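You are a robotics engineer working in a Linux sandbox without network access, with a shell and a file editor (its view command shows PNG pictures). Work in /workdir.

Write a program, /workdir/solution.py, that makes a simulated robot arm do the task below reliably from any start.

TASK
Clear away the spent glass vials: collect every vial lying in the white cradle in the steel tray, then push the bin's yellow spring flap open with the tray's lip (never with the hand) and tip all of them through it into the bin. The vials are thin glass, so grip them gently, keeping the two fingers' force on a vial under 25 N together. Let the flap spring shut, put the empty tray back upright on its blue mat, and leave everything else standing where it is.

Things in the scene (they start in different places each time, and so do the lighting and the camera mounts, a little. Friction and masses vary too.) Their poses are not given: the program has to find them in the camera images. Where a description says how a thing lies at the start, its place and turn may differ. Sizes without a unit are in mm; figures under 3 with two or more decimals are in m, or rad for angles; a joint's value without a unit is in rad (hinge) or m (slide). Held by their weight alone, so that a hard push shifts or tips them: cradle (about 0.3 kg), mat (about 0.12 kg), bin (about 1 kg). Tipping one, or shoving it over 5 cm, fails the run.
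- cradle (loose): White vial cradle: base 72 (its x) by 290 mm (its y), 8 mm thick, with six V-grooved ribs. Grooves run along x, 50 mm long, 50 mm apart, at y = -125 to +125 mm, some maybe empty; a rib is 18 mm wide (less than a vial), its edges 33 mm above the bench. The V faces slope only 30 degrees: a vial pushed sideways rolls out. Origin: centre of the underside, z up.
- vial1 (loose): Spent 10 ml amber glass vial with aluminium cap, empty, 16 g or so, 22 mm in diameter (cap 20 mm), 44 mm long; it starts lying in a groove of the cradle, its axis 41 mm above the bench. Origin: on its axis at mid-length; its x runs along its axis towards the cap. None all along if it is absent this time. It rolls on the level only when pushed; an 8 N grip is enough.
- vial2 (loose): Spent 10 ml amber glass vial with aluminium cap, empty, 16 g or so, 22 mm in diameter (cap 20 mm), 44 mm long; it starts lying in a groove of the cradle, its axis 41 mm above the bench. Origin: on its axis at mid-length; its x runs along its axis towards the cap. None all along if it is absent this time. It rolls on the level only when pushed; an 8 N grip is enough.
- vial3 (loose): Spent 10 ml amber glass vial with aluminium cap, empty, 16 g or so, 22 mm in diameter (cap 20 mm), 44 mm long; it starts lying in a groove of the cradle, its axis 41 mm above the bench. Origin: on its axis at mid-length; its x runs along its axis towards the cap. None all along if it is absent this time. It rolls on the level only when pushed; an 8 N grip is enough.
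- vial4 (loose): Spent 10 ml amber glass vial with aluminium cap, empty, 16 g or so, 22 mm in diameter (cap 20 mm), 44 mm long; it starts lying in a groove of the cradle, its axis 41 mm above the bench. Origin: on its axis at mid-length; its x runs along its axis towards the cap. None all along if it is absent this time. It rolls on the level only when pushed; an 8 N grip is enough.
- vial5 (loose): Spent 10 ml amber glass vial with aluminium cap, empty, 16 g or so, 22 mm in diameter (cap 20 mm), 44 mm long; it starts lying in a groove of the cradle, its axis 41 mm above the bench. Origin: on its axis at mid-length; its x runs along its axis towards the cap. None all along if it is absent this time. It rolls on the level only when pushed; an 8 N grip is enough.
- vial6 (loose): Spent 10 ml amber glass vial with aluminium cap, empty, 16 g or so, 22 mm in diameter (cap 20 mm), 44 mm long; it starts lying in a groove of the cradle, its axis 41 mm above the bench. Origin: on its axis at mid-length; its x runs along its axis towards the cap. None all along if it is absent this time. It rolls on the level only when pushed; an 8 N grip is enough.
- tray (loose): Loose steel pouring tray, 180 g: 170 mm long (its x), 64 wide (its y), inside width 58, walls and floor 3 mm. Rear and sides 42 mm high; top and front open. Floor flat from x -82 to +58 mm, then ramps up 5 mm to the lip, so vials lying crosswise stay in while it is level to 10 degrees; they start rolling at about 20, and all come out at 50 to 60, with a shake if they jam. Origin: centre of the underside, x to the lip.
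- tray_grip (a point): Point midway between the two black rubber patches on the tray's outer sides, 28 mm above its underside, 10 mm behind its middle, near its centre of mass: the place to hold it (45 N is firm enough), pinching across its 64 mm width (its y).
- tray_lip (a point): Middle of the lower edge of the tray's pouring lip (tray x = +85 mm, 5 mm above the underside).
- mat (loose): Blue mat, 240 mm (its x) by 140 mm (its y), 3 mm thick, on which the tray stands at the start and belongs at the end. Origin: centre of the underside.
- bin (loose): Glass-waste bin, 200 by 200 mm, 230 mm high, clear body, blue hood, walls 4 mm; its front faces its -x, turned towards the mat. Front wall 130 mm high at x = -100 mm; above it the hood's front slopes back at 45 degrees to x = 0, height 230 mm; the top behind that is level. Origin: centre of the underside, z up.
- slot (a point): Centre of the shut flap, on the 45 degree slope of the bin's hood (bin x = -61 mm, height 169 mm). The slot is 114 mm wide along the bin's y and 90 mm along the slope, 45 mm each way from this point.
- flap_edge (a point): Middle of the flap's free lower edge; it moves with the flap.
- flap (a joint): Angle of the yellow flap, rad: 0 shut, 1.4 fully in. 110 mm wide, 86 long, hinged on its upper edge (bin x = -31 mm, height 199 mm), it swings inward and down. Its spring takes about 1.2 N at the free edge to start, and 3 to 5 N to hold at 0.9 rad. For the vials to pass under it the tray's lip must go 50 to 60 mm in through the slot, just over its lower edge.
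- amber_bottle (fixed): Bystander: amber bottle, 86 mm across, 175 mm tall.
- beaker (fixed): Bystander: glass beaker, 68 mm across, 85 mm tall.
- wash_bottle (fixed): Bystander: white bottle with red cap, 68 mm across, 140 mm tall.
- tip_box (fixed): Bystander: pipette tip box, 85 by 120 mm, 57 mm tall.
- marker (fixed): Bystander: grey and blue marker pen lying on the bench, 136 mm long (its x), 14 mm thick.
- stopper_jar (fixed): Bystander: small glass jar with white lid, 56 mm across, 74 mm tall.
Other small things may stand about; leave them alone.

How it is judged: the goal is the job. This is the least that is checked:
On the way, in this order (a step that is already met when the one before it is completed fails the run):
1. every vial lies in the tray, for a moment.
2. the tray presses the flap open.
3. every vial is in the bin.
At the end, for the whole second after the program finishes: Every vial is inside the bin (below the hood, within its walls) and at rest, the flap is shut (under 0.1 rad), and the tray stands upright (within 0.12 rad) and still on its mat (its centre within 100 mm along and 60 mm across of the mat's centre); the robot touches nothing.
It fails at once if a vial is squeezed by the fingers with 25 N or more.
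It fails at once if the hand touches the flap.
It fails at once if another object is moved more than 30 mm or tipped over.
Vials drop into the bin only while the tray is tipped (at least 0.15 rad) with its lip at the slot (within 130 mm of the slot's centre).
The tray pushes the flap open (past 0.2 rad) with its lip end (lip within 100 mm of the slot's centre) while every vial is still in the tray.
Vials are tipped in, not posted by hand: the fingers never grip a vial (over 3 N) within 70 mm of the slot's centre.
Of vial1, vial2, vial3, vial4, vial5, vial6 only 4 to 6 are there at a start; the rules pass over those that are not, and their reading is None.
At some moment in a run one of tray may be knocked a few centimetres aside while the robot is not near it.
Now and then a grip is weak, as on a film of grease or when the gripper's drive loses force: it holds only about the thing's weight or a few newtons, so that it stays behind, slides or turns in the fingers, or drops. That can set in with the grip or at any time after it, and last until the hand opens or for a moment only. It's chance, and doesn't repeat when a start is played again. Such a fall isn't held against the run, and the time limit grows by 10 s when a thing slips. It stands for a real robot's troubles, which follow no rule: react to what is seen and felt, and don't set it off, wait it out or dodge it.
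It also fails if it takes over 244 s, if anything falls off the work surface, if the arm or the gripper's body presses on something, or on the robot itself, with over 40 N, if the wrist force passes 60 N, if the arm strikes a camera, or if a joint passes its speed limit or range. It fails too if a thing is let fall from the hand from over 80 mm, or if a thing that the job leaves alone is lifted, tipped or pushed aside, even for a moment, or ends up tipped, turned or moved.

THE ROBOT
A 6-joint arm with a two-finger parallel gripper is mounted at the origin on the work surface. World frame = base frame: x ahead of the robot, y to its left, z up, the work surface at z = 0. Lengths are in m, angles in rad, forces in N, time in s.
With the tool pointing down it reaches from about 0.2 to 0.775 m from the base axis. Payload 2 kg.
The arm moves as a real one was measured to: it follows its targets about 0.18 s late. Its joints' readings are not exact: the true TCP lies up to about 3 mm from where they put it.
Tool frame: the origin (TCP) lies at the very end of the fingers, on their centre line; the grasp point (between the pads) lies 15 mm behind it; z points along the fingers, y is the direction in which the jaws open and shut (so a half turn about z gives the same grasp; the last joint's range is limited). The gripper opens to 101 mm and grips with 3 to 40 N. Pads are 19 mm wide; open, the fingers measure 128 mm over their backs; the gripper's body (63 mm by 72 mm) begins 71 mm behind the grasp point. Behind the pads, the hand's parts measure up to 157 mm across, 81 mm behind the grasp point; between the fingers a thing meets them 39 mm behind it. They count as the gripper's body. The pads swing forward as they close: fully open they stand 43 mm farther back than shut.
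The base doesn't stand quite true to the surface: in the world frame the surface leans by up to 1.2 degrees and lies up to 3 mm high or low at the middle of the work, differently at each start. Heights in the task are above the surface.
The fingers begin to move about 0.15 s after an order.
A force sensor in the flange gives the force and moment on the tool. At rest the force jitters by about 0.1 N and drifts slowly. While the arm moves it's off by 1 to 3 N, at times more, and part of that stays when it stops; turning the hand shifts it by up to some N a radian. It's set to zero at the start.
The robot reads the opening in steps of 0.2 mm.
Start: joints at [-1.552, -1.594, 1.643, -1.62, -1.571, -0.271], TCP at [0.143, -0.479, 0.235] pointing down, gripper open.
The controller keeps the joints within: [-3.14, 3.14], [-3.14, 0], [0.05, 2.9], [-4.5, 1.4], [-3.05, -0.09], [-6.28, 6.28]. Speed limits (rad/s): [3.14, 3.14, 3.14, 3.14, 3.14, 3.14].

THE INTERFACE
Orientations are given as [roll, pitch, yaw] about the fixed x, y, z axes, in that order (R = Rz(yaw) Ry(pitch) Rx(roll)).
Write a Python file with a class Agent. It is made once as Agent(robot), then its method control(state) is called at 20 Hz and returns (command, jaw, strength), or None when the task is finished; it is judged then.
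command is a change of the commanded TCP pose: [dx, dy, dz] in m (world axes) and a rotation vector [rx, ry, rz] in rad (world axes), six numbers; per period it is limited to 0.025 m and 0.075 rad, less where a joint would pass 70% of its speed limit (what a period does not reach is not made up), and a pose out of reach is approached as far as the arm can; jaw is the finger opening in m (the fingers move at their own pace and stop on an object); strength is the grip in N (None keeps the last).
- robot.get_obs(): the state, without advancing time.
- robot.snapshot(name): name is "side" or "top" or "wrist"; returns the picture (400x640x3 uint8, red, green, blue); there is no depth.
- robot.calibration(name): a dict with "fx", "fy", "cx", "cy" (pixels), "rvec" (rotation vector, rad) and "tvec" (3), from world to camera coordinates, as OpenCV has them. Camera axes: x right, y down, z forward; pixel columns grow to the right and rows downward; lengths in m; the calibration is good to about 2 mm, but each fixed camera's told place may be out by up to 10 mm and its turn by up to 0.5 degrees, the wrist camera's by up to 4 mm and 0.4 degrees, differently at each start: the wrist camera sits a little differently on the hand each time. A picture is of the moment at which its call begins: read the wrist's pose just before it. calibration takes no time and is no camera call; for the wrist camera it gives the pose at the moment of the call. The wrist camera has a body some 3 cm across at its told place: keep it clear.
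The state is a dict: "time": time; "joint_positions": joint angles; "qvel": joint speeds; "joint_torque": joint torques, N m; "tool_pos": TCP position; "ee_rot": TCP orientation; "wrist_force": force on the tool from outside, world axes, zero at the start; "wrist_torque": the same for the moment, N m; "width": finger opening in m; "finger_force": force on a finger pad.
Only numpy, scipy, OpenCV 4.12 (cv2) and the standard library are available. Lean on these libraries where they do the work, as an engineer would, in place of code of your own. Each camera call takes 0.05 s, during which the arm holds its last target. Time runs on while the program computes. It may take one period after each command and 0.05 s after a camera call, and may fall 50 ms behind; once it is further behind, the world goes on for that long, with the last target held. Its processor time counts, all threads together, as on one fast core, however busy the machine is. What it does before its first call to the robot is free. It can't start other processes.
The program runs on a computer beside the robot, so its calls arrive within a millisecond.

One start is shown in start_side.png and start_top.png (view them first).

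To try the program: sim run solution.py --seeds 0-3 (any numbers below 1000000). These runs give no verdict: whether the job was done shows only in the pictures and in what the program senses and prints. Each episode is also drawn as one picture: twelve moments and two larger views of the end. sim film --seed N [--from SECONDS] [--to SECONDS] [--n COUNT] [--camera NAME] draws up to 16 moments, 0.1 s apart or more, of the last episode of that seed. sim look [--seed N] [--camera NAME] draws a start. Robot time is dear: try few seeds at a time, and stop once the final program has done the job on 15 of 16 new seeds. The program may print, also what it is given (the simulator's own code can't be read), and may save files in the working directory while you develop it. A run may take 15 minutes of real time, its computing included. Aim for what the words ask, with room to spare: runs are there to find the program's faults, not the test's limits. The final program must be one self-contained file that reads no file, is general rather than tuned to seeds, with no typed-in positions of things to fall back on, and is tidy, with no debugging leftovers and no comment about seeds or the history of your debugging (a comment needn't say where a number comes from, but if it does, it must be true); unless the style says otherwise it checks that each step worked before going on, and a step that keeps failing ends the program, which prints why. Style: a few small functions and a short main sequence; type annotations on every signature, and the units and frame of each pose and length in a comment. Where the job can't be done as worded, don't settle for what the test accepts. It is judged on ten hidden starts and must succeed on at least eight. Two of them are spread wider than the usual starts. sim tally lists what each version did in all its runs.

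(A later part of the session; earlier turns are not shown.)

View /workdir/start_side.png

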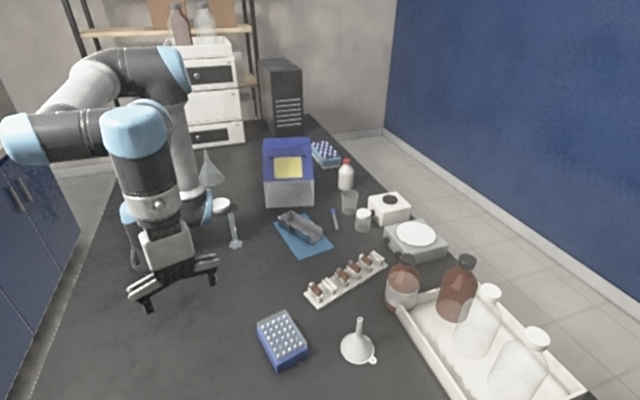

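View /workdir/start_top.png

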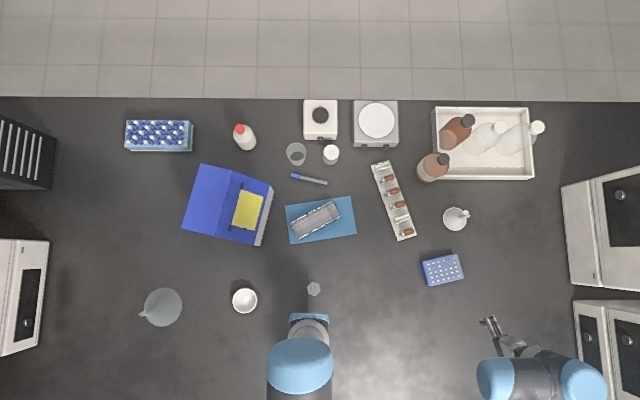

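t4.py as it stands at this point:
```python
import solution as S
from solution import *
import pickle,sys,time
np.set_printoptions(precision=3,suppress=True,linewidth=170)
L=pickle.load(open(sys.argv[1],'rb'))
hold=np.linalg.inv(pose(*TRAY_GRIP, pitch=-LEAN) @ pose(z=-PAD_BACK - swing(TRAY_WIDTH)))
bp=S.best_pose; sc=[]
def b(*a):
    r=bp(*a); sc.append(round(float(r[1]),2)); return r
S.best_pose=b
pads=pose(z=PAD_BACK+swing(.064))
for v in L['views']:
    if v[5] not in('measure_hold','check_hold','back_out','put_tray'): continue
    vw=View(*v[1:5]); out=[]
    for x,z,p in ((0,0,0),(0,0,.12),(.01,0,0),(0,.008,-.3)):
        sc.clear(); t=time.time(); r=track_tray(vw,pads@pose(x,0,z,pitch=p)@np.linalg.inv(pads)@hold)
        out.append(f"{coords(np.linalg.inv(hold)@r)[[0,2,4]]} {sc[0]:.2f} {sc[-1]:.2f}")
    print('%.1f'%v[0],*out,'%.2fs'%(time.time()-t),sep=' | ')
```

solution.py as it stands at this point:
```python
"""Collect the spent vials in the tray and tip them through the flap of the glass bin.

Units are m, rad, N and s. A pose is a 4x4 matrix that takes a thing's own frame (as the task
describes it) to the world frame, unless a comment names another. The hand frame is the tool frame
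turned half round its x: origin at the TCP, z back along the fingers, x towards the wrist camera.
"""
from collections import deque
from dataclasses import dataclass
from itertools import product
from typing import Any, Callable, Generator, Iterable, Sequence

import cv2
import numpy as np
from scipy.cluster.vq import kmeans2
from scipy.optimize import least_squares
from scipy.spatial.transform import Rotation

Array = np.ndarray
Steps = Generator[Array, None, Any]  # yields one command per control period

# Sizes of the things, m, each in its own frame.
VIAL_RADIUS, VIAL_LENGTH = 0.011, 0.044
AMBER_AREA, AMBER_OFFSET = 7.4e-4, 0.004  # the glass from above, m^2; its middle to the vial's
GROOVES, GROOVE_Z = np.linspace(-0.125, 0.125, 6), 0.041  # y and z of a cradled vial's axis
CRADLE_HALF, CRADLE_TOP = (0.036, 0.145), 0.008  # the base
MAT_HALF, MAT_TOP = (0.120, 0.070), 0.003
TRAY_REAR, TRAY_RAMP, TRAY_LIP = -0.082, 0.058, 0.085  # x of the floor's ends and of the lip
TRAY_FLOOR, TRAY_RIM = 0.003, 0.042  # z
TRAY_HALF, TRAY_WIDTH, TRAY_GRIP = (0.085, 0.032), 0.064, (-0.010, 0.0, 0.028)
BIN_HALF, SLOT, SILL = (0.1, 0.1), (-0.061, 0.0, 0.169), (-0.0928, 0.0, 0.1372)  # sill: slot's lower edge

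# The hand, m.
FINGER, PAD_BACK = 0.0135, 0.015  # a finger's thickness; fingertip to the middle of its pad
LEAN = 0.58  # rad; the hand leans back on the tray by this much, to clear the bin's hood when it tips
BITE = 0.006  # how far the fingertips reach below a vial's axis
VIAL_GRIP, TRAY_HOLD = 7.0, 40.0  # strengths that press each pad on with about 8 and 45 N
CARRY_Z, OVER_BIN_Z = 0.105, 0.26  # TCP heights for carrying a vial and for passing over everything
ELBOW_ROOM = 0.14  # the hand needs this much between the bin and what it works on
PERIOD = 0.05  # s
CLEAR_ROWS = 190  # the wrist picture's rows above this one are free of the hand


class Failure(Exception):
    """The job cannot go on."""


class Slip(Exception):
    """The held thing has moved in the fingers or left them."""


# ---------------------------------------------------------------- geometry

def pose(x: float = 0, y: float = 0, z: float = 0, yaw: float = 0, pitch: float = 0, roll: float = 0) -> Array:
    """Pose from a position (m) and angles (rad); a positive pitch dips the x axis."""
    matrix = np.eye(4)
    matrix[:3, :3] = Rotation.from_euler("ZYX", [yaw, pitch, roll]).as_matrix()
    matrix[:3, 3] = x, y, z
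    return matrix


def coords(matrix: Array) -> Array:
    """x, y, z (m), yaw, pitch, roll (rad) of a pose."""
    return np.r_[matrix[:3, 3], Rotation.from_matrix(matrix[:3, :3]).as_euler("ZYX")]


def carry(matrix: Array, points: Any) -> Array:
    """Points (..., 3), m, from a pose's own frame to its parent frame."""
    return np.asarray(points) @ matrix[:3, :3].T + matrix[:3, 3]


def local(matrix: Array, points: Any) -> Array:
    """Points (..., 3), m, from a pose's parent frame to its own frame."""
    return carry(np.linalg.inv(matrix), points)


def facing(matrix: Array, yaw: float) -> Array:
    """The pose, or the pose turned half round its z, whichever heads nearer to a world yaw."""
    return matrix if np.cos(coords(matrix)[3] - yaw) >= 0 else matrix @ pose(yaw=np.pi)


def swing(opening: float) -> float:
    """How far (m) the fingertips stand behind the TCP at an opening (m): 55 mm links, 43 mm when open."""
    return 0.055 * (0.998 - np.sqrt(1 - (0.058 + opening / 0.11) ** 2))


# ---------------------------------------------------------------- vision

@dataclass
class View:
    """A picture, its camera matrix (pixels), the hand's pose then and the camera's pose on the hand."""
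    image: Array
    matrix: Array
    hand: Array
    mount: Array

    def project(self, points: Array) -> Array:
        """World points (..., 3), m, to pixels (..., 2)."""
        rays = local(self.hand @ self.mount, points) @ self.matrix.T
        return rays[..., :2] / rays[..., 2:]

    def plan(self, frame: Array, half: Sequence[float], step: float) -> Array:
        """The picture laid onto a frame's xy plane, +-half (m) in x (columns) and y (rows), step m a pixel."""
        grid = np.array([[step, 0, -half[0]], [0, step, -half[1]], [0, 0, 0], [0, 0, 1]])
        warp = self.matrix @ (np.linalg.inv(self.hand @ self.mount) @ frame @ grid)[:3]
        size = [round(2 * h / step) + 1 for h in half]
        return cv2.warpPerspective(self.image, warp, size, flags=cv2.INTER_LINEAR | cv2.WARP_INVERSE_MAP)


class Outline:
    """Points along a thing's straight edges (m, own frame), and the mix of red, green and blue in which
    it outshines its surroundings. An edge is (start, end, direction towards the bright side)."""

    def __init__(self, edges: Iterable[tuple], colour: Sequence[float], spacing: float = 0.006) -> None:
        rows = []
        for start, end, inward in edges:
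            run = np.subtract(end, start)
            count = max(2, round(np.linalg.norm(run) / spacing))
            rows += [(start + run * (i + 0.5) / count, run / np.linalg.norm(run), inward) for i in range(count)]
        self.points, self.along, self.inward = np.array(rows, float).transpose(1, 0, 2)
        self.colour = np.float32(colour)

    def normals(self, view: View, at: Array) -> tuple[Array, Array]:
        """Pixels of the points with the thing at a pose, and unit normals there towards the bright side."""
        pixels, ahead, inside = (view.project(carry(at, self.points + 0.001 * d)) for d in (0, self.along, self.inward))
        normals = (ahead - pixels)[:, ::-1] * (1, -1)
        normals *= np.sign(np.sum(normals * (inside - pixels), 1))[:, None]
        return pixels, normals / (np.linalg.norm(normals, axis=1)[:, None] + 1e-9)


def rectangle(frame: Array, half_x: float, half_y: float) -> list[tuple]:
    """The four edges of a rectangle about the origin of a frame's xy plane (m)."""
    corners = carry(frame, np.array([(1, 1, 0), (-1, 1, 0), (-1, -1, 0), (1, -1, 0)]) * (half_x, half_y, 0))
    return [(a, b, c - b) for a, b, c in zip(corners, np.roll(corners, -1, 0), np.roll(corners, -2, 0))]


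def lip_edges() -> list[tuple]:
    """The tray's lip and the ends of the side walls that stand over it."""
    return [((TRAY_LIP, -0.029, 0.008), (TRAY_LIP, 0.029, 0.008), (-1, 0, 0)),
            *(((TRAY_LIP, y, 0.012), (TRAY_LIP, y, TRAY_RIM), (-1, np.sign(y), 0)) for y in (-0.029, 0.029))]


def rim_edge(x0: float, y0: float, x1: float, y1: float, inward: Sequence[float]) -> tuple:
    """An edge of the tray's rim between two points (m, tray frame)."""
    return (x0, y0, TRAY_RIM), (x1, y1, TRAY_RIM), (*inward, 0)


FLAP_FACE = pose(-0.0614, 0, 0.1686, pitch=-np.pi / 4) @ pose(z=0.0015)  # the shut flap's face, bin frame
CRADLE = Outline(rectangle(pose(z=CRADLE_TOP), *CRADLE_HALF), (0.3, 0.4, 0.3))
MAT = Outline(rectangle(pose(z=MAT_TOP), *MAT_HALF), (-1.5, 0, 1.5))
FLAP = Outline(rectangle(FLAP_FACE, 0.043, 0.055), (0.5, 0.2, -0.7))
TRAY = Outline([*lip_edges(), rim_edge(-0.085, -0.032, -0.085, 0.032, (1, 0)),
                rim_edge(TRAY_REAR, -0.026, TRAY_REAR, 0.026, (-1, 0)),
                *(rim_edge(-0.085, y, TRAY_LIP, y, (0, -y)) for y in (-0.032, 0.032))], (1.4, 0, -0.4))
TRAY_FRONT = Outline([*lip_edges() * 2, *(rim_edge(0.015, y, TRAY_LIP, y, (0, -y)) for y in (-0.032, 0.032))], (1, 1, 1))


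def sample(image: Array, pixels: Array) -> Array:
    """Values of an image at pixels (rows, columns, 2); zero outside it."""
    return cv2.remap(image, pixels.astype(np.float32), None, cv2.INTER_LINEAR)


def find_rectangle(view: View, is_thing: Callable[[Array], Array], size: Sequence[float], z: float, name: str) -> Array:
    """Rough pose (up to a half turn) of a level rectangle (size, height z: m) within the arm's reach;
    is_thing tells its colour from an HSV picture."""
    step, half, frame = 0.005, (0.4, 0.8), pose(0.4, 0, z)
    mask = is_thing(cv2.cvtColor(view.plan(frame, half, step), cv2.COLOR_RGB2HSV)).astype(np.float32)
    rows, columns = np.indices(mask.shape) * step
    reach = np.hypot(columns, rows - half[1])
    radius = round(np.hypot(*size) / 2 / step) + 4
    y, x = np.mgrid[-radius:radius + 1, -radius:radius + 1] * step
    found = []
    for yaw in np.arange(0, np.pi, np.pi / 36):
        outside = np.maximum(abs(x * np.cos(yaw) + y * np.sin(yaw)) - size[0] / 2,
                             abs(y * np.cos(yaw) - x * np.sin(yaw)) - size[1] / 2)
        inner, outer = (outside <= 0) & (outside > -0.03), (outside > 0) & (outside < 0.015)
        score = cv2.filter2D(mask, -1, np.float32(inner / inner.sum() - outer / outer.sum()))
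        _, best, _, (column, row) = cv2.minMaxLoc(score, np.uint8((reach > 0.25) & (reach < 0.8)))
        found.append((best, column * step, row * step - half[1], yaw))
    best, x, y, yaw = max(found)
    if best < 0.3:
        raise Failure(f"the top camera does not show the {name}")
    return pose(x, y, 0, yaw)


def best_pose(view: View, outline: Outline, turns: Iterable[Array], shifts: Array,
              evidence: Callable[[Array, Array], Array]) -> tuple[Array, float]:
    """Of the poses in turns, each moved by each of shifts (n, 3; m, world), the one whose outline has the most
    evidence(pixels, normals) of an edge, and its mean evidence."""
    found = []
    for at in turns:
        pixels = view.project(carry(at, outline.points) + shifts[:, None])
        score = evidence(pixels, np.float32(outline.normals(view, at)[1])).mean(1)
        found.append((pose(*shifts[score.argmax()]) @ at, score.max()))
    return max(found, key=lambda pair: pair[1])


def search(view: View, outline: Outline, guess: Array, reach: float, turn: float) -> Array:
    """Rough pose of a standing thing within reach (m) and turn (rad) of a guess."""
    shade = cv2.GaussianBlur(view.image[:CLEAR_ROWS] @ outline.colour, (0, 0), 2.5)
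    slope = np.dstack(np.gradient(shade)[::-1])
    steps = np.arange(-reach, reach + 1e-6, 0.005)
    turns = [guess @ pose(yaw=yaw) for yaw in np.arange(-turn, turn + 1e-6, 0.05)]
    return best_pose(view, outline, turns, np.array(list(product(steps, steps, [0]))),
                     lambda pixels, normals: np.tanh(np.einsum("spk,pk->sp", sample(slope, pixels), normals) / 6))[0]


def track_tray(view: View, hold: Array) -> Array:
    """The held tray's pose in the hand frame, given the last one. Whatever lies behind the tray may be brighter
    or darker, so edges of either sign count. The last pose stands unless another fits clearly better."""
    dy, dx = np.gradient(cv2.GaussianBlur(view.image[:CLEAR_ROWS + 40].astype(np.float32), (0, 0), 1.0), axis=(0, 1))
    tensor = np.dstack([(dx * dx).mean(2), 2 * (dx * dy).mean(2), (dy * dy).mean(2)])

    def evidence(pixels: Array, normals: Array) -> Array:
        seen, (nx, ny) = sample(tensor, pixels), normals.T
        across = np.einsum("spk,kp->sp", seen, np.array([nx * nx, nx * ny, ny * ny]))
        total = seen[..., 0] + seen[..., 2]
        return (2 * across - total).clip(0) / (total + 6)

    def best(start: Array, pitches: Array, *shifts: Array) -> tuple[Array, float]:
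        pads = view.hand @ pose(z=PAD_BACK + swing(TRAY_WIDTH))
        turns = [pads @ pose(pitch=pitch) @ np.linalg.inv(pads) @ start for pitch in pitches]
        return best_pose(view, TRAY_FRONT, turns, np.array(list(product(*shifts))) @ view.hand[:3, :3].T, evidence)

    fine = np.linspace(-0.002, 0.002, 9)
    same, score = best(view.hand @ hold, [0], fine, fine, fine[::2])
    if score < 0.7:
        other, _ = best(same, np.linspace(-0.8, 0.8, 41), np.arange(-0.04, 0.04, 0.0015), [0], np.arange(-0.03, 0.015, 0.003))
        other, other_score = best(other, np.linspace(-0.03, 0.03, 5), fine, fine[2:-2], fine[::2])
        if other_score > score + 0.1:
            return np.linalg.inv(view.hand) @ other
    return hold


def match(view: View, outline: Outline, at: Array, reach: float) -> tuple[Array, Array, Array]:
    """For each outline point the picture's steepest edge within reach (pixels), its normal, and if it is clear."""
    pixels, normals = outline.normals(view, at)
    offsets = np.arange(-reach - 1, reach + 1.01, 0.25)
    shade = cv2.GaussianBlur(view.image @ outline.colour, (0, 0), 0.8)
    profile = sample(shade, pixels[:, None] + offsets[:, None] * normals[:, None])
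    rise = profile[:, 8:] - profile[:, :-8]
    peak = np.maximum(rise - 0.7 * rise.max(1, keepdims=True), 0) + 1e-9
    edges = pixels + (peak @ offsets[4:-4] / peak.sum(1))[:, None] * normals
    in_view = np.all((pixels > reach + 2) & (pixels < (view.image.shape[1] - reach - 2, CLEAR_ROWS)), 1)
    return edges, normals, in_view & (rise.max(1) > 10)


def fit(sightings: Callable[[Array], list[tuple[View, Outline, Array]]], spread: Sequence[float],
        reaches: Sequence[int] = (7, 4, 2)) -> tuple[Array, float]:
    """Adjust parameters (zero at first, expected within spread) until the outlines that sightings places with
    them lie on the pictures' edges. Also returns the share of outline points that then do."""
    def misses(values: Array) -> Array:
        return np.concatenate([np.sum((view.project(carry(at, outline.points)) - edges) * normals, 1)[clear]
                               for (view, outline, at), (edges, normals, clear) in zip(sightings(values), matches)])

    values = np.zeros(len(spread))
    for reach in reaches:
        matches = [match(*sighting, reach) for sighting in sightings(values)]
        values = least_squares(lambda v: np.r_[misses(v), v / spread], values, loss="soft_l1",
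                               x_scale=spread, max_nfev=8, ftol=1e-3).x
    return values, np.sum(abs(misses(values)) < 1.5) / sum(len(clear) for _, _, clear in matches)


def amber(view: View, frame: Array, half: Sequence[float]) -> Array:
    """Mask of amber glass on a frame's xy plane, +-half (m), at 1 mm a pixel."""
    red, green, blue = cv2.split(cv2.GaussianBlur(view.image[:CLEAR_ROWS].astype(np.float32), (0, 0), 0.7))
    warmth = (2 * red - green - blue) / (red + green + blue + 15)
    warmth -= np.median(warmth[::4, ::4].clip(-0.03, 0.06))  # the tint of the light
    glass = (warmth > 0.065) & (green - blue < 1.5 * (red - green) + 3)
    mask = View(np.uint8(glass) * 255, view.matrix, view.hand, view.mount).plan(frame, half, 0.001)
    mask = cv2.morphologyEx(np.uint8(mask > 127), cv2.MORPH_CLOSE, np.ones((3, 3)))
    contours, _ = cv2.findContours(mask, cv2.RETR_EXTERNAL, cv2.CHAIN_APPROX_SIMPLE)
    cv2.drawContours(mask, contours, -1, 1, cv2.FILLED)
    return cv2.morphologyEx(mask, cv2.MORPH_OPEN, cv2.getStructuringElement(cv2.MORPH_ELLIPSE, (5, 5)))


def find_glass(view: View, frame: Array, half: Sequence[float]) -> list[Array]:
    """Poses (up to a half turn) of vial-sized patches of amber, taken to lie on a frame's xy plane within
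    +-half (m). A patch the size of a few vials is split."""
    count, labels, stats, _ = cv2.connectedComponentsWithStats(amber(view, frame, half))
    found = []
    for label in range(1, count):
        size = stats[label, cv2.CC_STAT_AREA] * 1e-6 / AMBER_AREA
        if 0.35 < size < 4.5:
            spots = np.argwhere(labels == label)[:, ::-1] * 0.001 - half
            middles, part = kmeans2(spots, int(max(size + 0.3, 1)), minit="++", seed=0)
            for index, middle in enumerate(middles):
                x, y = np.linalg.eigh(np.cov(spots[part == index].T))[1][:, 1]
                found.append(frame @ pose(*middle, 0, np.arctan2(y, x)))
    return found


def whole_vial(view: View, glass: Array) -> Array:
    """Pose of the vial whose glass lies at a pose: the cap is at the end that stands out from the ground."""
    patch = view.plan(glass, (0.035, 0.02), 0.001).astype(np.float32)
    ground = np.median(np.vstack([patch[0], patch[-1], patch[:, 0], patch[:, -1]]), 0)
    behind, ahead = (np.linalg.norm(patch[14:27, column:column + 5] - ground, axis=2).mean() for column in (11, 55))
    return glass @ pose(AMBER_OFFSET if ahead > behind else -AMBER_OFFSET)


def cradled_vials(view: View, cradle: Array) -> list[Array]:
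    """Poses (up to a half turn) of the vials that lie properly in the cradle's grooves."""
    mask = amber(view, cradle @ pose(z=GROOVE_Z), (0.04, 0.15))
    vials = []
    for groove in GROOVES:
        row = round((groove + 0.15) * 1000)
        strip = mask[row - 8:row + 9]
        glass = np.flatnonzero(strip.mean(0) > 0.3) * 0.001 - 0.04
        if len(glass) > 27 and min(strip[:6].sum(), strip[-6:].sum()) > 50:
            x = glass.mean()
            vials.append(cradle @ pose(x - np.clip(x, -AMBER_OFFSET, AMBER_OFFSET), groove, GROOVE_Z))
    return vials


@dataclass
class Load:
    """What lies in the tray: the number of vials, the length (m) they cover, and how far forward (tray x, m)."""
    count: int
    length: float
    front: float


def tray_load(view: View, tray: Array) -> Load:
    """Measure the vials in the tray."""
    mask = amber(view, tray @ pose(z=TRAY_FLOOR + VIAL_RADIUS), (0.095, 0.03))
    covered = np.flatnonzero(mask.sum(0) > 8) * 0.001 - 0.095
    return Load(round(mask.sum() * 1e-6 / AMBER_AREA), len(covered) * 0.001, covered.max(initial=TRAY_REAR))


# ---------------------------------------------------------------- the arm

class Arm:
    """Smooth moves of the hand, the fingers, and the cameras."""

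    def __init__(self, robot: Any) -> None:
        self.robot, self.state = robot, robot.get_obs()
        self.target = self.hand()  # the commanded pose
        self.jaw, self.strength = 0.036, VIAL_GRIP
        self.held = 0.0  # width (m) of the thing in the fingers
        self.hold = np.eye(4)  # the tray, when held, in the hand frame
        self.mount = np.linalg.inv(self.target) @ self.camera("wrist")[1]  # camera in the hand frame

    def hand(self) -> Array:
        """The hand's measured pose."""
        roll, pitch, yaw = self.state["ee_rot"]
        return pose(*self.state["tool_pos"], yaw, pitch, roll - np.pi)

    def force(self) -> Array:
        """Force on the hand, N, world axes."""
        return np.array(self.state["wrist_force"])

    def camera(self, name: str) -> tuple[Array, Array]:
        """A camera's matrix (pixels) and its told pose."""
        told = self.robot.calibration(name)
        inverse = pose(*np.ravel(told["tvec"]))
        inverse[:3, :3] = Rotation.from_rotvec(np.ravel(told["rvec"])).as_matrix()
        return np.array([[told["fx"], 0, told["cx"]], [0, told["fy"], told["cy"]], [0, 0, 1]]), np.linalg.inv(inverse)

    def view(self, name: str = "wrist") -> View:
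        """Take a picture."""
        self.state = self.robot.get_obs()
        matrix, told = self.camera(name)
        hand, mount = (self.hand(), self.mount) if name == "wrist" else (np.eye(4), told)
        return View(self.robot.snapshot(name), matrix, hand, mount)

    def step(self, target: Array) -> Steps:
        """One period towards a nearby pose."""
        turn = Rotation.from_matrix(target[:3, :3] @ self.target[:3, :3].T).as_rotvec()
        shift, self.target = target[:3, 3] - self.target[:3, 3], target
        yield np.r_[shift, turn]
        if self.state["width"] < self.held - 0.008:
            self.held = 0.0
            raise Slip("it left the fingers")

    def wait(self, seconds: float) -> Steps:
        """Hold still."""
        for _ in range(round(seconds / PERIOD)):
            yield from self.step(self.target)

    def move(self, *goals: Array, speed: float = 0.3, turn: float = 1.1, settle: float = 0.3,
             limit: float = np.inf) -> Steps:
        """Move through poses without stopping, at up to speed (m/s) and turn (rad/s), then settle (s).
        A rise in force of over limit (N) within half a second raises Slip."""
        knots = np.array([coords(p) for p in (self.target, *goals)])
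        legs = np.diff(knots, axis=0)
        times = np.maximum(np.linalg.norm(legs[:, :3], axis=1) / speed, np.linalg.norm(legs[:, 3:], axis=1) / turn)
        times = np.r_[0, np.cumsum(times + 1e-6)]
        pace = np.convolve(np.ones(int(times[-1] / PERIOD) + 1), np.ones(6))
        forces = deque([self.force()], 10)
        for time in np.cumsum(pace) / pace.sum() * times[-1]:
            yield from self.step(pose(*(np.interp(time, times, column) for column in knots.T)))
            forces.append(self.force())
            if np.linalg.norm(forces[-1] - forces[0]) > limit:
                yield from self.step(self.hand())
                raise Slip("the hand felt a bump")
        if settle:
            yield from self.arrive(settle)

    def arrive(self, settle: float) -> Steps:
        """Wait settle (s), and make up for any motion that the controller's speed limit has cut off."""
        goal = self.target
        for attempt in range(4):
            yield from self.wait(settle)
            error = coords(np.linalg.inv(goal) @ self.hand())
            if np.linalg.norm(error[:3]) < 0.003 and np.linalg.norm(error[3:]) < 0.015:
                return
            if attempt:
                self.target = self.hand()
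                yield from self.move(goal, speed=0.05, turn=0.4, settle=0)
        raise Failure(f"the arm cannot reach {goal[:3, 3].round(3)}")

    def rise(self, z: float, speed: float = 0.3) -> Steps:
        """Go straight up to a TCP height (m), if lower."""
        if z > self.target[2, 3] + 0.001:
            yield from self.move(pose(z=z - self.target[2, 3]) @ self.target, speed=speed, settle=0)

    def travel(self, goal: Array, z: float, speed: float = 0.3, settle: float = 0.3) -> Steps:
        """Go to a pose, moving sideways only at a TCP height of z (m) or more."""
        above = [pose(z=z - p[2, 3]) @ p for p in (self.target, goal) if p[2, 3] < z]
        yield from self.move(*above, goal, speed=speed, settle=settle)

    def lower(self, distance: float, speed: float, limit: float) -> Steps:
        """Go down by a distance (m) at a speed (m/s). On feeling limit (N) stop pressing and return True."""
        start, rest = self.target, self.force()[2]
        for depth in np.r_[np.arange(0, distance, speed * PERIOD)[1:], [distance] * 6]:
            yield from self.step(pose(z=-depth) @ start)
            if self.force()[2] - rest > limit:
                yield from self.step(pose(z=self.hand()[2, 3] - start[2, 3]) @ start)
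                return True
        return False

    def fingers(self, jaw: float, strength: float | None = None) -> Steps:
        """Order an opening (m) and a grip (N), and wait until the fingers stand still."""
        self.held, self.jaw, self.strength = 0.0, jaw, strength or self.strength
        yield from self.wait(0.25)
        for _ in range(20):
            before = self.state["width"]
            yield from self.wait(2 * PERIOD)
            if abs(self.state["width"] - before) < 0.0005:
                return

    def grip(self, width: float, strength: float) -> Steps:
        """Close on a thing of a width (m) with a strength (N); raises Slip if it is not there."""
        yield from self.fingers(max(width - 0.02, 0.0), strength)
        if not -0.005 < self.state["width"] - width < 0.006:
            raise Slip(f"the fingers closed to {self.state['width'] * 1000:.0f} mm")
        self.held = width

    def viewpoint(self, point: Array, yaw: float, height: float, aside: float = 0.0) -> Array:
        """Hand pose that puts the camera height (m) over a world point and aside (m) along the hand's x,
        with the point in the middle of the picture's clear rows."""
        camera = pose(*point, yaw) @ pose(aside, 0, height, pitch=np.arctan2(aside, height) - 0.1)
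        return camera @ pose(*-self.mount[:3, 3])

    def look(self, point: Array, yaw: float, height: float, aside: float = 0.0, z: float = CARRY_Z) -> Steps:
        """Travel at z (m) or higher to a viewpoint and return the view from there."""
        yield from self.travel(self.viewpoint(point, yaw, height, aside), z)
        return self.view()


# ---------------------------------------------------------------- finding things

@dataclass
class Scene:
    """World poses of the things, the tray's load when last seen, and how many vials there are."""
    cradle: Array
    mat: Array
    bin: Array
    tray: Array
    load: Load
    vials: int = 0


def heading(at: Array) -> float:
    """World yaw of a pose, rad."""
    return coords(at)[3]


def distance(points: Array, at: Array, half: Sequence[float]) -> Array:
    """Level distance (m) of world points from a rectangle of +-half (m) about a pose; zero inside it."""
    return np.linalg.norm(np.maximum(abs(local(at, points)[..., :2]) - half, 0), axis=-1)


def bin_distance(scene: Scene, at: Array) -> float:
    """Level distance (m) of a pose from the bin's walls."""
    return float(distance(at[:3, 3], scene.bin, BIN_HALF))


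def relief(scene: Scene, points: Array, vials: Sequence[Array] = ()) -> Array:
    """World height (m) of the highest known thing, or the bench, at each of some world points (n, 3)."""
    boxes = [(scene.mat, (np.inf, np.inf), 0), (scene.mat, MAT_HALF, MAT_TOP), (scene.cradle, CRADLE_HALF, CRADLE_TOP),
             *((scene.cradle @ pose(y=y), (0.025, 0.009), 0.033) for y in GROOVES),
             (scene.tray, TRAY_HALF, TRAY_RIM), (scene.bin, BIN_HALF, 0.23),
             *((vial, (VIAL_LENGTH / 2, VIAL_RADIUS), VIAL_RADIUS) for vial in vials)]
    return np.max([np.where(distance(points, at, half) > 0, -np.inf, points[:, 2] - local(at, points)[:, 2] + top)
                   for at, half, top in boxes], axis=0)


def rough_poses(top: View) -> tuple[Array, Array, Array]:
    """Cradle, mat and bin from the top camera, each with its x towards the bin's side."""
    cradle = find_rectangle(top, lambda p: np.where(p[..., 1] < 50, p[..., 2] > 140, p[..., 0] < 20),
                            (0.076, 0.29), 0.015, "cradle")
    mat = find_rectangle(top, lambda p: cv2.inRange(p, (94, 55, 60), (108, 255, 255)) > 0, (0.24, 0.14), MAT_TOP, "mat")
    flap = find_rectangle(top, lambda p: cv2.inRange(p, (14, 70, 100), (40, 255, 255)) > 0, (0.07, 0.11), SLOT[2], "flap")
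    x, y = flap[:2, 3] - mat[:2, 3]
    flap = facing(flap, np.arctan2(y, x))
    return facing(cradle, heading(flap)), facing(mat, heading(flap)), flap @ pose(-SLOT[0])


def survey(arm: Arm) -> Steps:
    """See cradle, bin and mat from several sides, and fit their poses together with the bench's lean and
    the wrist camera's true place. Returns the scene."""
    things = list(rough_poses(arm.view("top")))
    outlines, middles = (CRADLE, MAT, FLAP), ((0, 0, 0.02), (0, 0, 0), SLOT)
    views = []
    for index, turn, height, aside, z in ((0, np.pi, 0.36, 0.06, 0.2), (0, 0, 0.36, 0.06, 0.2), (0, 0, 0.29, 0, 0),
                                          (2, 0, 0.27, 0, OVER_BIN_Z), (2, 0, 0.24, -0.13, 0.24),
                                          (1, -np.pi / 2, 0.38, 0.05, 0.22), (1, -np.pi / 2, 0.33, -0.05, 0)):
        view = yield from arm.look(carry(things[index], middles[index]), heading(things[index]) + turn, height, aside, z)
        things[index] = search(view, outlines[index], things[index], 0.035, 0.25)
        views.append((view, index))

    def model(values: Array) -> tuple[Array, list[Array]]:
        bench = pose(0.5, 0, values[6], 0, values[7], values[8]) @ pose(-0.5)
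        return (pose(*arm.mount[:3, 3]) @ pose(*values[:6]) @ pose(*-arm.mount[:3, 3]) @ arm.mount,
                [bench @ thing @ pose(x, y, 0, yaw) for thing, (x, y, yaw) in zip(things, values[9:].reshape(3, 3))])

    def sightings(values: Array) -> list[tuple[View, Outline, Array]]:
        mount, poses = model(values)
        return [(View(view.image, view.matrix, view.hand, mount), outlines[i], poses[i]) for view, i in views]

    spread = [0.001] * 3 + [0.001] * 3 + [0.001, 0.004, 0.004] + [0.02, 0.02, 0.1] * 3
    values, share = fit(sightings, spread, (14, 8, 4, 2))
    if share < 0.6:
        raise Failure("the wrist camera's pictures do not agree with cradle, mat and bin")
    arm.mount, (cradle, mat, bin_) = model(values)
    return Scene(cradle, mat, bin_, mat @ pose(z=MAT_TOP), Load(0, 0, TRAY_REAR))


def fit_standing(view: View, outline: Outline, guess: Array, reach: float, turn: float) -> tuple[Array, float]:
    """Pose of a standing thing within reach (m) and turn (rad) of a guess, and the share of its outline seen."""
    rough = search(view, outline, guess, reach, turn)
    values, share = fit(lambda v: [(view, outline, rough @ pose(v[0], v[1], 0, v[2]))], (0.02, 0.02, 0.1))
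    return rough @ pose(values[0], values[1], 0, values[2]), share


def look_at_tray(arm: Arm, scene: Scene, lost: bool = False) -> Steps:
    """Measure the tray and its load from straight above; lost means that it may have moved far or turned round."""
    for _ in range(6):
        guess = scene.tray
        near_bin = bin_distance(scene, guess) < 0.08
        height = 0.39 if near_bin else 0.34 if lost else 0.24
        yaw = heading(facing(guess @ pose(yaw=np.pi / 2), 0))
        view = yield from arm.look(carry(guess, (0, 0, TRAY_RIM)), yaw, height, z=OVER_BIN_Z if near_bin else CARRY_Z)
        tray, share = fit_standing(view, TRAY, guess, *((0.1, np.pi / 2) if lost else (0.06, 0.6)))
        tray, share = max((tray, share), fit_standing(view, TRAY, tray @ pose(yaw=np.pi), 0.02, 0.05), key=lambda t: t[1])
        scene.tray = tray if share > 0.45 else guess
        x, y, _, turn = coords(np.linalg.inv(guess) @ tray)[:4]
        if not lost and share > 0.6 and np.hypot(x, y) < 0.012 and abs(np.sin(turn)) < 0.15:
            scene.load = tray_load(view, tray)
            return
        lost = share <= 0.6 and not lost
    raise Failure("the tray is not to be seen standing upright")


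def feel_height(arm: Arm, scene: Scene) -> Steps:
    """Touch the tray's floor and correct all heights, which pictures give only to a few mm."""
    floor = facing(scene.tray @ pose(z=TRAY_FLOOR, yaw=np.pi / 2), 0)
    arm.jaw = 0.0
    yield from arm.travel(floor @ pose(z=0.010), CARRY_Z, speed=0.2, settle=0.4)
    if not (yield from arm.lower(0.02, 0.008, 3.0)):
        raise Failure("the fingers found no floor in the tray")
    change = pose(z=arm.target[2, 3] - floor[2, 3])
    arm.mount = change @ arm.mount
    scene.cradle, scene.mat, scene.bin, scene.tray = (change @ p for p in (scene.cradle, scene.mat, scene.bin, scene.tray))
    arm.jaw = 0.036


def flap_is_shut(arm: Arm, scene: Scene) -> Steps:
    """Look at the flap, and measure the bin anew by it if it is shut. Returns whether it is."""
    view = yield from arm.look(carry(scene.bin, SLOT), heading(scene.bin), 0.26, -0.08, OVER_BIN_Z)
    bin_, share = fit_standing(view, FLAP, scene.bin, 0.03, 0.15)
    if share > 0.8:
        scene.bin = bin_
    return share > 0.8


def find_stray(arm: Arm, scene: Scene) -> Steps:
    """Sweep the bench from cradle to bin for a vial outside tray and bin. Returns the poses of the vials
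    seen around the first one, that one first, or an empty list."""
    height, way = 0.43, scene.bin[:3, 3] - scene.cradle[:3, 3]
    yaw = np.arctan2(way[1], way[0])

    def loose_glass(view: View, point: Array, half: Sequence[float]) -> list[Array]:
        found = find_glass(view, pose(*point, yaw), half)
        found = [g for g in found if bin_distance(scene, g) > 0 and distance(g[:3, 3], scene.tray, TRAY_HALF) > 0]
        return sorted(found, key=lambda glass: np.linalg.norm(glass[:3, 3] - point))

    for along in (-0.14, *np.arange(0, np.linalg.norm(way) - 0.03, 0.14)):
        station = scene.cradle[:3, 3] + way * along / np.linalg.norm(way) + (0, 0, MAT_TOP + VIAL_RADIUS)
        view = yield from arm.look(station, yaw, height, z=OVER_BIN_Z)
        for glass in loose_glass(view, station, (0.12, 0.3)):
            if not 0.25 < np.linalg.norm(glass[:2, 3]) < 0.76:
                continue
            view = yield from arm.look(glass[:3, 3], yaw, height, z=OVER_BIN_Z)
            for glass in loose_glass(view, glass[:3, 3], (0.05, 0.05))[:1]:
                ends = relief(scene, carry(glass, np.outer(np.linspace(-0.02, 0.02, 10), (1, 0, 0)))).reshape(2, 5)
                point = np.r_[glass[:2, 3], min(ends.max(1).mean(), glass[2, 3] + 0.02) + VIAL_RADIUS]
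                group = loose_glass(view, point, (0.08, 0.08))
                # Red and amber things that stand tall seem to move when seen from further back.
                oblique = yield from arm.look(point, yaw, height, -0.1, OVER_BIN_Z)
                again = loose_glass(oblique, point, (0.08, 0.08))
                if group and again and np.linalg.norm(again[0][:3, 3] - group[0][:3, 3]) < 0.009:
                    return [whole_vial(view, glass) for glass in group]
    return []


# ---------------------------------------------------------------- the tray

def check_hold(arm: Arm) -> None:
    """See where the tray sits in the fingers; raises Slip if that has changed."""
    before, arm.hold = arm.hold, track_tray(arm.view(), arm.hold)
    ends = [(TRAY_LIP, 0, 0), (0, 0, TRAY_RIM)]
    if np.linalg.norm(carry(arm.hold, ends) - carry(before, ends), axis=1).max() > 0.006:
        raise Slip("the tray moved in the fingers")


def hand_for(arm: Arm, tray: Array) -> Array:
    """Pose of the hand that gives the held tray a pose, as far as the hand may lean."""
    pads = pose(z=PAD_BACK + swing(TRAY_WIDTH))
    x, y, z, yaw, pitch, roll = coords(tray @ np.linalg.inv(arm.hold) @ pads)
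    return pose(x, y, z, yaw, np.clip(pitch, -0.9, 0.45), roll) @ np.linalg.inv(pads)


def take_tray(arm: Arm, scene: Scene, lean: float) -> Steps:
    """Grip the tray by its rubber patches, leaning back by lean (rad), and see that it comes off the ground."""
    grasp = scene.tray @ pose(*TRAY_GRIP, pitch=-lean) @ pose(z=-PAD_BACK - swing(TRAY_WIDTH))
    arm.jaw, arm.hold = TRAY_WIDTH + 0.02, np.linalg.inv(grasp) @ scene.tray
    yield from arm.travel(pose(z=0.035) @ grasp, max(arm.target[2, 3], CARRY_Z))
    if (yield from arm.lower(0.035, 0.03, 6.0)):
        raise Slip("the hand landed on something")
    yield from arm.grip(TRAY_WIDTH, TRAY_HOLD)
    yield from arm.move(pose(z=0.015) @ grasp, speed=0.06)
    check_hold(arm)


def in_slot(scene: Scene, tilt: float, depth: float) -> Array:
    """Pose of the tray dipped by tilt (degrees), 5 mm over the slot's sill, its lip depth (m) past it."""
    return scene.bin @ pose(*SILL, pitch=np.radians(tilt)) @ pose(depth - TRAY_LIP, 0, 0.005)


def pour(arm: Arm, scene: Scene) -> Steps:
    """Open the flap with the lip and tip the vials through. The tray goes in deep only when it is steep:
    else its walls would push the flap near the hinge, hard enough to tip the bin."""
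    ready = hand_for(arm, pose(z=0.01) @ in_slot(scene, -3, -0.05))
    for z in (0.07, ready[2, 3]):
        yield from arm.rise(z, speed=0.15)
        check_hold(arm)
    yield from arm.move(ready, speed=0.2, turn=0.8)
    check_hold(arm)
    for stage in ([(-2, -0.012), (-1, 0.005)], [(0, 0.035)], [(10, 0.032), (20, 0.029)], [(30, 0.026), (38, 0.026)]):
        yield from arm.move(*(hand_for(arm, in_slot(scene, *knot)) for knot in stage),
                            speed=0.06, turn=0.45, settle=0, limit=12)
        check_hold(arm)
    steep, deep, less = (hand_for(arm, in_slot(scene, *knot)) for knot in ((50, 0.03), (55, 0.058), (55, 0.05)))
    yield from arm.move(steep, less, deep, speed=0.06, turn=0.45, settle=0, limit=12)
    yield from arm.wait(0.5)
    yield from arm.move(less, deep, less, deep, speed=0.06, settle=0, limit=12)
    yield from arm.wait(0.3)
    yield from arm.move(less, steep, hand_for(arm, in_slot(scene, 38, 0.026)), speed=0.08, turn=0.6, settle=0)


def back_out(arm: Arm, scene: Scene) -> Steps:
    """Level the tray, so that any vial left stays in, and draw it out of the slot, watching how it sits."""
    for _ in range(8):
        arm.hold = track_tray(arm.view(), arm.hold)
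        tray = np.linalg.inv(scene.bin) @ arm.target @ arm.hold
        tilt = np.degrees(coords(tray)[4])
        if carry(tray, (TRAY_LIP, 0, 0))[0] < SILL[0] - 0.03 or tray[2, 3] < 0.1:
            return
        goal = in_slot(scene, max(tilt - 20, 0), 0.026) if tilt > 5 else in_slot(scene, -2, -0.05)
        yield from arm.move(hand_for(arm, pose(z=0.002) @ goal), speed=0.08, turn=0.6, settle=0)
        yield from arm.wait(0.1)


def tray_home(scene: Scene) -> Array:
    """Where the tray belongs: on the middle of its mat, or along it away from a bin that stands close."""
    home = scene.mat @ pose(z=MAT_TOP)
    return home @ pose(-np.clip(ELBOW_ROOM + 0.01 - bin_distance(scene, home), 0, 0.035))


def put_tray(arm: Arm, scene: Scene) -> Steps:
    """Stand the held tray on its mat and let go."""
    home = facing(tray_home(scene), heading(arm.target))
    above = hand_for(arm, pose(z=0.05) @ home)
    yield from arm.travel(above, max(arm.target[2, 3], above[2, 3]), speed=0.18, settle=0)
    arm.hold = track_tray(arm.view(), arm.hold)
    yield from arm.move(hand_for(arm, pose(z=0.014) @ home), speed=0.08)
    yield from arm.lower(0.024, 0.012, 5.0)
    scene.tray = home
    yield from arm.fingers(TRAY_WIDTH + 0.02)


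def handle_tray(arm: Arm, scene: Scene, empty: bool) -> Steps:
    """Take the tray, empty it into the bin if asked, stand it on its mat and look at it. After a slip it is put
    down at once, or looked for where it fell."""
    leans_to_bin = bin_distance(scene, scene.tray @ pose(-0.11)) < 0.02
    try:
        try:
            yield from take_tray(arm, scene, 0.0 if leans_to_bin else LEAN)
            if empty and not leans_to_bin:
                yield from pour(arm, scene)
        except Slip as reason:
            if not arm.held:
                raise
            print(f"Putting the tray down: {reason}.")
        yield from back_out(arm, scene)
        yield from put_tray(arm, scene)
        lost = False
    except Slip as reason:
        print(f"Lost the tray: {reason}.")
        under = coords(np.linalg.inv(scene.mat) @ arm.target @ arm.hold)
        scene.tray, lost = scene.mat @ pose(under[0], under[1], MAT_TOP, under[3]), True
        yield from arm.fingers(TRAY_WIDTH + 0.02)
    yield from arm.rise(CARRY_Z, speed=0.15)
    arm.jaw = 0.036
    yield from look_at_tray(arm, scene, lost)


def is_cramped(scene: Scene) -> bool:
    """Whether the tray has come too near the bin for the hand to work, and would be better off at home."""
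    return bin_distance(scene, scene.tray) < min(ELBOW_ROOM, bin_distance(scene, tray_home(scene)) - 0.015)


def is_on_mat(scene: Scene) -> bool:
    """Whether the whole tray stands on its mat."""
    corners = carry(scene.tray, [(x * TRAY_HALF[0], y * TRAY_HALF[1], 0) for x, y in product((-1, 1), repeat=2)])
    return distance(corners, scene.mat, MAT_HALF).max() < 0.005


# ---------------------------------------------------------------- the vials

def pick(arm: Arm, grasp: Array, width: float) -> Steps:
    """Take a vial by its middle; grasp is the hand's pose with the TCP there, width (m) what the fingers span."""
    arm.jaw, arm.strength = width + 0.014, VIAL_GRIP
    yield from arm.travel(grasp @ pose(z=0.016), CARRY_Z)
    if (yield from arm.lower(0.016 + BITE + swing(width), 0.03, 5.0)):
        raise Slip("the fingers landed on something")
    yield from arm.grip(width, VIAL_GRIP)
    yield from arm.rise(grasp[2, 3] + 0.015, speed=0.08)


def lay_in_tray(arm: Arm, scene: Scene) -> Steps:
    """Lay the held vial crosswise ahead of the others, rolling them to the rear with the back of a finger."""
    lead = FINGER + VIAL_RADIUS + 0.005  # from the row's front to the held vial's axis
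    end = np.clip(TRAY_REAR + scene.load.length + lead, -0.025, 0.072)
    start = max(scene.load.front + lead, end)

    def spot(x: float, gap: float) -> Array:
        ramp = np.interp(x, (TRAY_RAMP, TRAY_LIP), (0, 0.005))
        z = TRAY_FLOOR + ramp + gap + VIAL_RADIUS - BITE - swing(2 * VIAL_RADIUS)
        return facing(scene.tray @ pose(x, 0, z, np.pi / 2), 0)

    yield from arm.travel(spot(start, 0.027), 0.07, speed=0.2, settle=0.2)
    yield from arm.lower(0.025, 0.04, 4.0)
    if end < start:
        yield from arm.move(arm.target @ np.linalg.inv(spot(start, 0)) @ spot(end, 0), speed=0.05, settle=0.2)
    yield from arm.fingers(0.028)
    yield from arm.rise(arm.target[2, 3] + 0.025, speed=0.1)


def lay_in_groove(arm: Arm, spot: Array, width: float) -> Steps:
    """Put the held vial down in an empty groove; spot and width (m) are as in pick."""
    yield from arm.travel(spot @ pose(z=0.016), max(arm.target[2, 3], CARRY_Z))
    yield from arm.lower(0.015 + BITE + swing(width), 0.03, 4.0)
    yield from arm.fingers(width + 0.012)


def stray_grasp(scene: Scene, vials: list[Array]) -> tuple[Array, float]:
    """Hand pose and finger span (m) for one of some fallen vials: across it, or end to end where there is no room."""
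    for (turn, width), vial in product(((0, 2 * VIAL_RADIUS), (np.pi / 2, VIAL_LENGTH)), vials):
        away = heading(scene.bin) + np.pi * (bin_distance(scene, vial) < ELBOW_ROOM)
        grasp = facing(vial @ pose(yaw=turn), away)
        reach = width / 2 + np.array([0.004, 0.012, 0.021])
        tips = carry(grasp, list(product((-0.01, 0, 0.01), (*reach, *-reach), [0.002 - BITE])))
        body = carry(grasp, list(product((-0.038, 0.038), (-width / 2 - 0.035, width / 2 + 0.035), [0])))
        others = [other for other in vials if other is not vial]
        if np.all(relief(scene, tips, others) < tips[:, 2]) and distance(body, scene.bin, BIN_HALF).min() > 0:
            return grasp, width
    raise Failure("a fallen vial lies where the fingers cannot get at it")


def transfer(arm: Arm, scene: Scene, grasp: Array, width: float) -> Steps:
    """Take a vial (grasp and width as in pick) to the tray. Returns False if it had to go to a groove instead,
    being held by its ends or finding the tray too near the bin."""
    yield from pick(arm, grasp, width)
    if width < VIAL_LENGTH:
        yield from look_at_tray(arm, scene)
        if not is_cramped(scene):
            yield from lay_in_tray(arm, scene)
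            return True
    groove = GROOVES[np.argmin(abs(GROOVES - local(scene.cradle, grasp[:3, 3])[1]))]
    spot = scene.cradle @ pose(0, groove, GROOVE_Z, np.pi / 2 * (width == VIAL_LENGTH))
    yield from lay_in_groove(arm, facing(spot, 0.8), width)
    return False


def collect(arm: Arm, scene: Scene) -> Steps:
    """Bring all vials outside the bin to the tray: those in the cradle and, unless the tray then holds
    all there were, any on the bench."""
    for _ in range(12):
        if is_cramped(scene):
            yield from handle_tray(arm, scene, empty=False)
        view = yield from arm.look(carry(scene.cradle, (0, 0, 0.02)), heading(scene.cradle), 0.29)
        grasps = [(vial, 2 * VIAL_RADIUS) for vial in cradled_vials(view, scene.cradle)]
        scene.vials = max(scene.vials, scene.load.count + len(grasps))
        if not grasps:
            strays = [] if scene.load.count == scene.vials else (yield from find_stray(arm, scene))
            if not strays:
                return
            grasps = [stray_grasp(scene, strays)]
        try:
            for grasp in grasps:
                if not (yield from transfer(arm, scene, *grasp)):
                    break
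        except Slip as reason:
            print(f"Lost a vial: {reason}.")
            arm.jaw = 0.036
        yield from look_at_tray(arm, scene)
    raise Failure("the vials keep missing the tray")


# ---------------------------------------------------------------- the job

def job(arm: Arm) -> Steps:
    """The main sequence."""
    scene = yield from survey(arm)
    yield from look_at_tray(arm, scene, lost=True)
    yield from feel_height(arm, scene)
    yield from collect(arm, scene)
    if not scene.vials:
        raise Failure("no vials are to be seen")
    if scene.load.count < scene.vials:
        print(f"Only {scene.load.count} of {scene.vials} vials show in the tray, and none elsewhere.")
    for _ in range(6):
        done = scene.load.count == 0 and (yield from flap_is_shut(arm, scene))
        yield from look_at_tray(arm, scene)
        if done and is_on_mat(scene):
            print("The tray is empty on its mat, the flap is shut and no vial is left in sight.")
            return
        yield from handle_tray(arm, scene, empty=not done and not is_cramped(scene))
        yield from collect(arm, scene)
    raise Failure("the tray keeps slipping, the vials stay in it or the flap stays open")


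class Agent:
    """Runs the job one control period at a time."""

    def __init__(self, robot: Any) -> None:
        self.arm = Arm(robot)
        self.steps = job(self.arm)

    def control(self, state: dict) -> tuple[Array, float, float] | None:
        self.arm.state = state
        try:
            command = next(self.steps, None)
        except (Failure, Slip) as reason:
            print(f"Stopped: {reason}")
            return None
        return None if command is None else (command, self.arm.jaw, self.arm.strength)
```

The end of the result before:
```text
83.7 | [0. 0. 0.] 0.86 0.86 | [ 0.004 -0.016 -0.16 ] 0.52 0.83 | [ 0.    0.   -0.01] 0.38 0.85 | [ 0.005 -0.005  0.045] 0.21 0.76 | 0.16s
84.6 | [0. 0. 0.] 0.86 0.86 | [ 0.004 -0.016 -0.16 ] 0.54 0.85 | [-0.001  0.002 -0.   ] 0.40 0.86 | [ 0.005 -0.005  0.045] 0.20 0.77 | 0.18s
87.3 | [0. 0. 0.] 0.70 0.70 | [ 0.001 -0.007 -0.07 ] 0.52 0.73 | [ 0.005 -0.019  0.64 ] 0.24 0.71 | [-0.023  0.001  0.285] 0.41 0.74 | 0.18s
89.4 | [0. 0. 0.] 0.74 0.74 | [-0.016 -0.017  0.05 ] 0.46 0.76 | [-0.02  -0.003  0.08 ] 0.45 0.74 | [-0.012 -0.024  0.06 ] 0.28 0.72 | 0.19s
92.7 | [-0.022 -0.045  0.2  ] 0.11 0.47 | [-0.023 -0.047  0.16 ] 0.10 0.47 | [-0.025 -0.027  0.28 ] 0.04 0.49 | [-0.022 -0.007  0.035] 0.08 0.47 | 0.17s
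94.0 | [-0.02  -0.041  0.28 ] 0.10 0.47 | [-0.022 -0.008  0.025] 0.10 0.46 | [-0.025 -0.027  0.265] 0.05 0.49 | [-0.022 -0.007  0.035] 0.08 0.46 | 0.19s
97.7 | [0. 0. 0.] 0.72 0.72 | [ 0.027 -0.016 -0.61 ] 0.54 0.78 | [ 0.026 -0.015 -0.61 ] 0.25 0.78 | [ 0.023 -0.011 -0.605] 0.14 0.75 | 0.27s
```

```bash
cd /workdir; python3 - <<'E'
s=open('solution.py').read()
def cut(a,b,new):
    global s
    i=s.index(a); j=s.index(b,i) if b else len(s); s=s[:i]+new+s[j:]
cut("TRAY_FRONT =","\n\n\ndef sample",'''TRAY_FRONT = Outline([*lip_edges() * 2, *(rim_edge(-0.005, y, TRAY_LIP, y, (0, -y))
                                          for y in (-0.032, -0.029, 0.029, 0.032))], (1, 1, 1), 0.008)''')
cut("def track_tray(","def match(",'''def track_tray(view: View, hold: Array) -> Array:
    """The held tray's pose in the hand frame, given the last one. Whatever lies behind the tray may be brighter
    or darker, so edges of either sign count. The last pose stands unless another fits clearly better."""
    dy, dx = np.gradient(cv2.GaussianBlur(view.image[:CLEAR_ROWS + 50].astype(np.float32), (0, 0), 0.9), axis=(0, 1))
    steepest = cv2.dilate((dx * dx + dy * dy).mean(2), np.ones((3, 3))) + 4
    field = np.dstack([(dx * dx - dy * dy).mean(2) / steepest, 2 * (dx * dy).mean(2) / steepest])
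    pads = view.hand @ pose(z=PAD_BACK + swing(TRAY_WIDTH))

    def evidence(pixels: Array, normals: Array) -> Array:
        nx, ny = normals.T
        return np.einsum("spk,kp->sp", sample(field, pixels), np.array([nx * nx - ny * ny, 2 * nx * ny])).clip(0) ** 2

    def best(start: Array, pitches: Sequence[float], *shifts: Sequence[float]) -> tuple[Array, float]:
        turns = [pads @ pose(pitch=pitch) @ np.linalg.inv(pads) @ start for pitch in pitches]
        return best_pose(view, TRAY_FRONT, turns, np.array(list(product(*shifts))) @ view.hand[:3, :3].T, evidence)

    fine = np.linspace(-0.002, 0.002, 9)
    same, score = best(view.hand @ hold, [-0.015, 0, 0.015], fine, fine, fine[::2])
    if score > 0.42:
        return hold
    rough = [best(same, [pitch], np.arange(-0.035, 0.035, 0.001), [0], np.arange(-0.03, 0.015, 0.002))
             for pitch in np.linspace(-0.8, 0.8, 41)]
    other, other_score = max((best(at, np.linspace(-0.03, 0.03, 5), fine, fine[2:-2], fine[::2])
                              for at, _ in sorted(rough, key=lambda pair: pair[1])[-3:]), key=lambda pair: pair[1])
    return np.linalg.inv(view.hand) @ other if other_score > score + 0.06 else hold


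''')
open('solution.py','w').write(s)
E
sed -i 's/{sc\[-1\]:.2f}/{max(sc):.2f}/' t4.py; OMP_NUM_THREADS=1 python3 t4.py d/run_05aa3a9e.pk
```

```text
83.7 | [0. 0. 0.] 0.51 0.51 | [ 0.001 -0.002 -0.005] 0.28 0.51 | [-0.003  0.006  0.   ] 0.26 0.44 | [ 0.005 -0.008  0.02 ] 0.10 0.44 | 0.43s
84.6 | [0. 0. 0.] 0.52 0.52 | [ 0.001 -0.002 -0.005] 0.29 0.51 | [-0.004  0.007 -0.005] 0.27 0.44 | [ 0.001 -0.002 -0.005] 0.10 0.51 | 0.43s
87.3 | [0. 0. 0.] 0.53 0.53 | [0.    0.    0.015] 0.34 0.51 | [-0.004  0.007  0.   ] 0.24 0.40 | [ 0.005 -0.008 -0.005] 0.21 0.43 | 0.67s
89.4 | [0. 0. 0.] 0.52 0.52 | [0.    0.    0.015] 0.27 0.50 | [-0.003  0.007  0.015] 0.33 0.47 | [ 0.004 -0.009 -0.02 ] 0.12 0.43 | 0.55s
92.7 | [-0.024  0.002  0.08 ] 0.14 0.32 | [-0.026 -0.003 -0.055] 0.13 0.29 | [-0.017 -0.036  0.385] 0.09 0.26 | [-0.023 -0.01  -0.03 ] 0.06 0.27 | 0.65s
94.0 | [-0.014 -0.022  0.08 ] 0.14 0.28 | [-0.01  -0.025  0.17 ] 0.13 0.30 | [-0.017 -0.036  0.385] 0.08 0.25 | [-0.019 -0.005  0.155] 0.06 0.26 | 0.68s
97.7 | [0. 0. 0.] 0.52 0.52 | [-0.001 -0.    -0.015] 0.33 0.50 | [-0.004  0.007 -0.015] 0.22 0.41 | [ 0.004 -0.008  0.005] 0.08 0.43 | 0.50s
```

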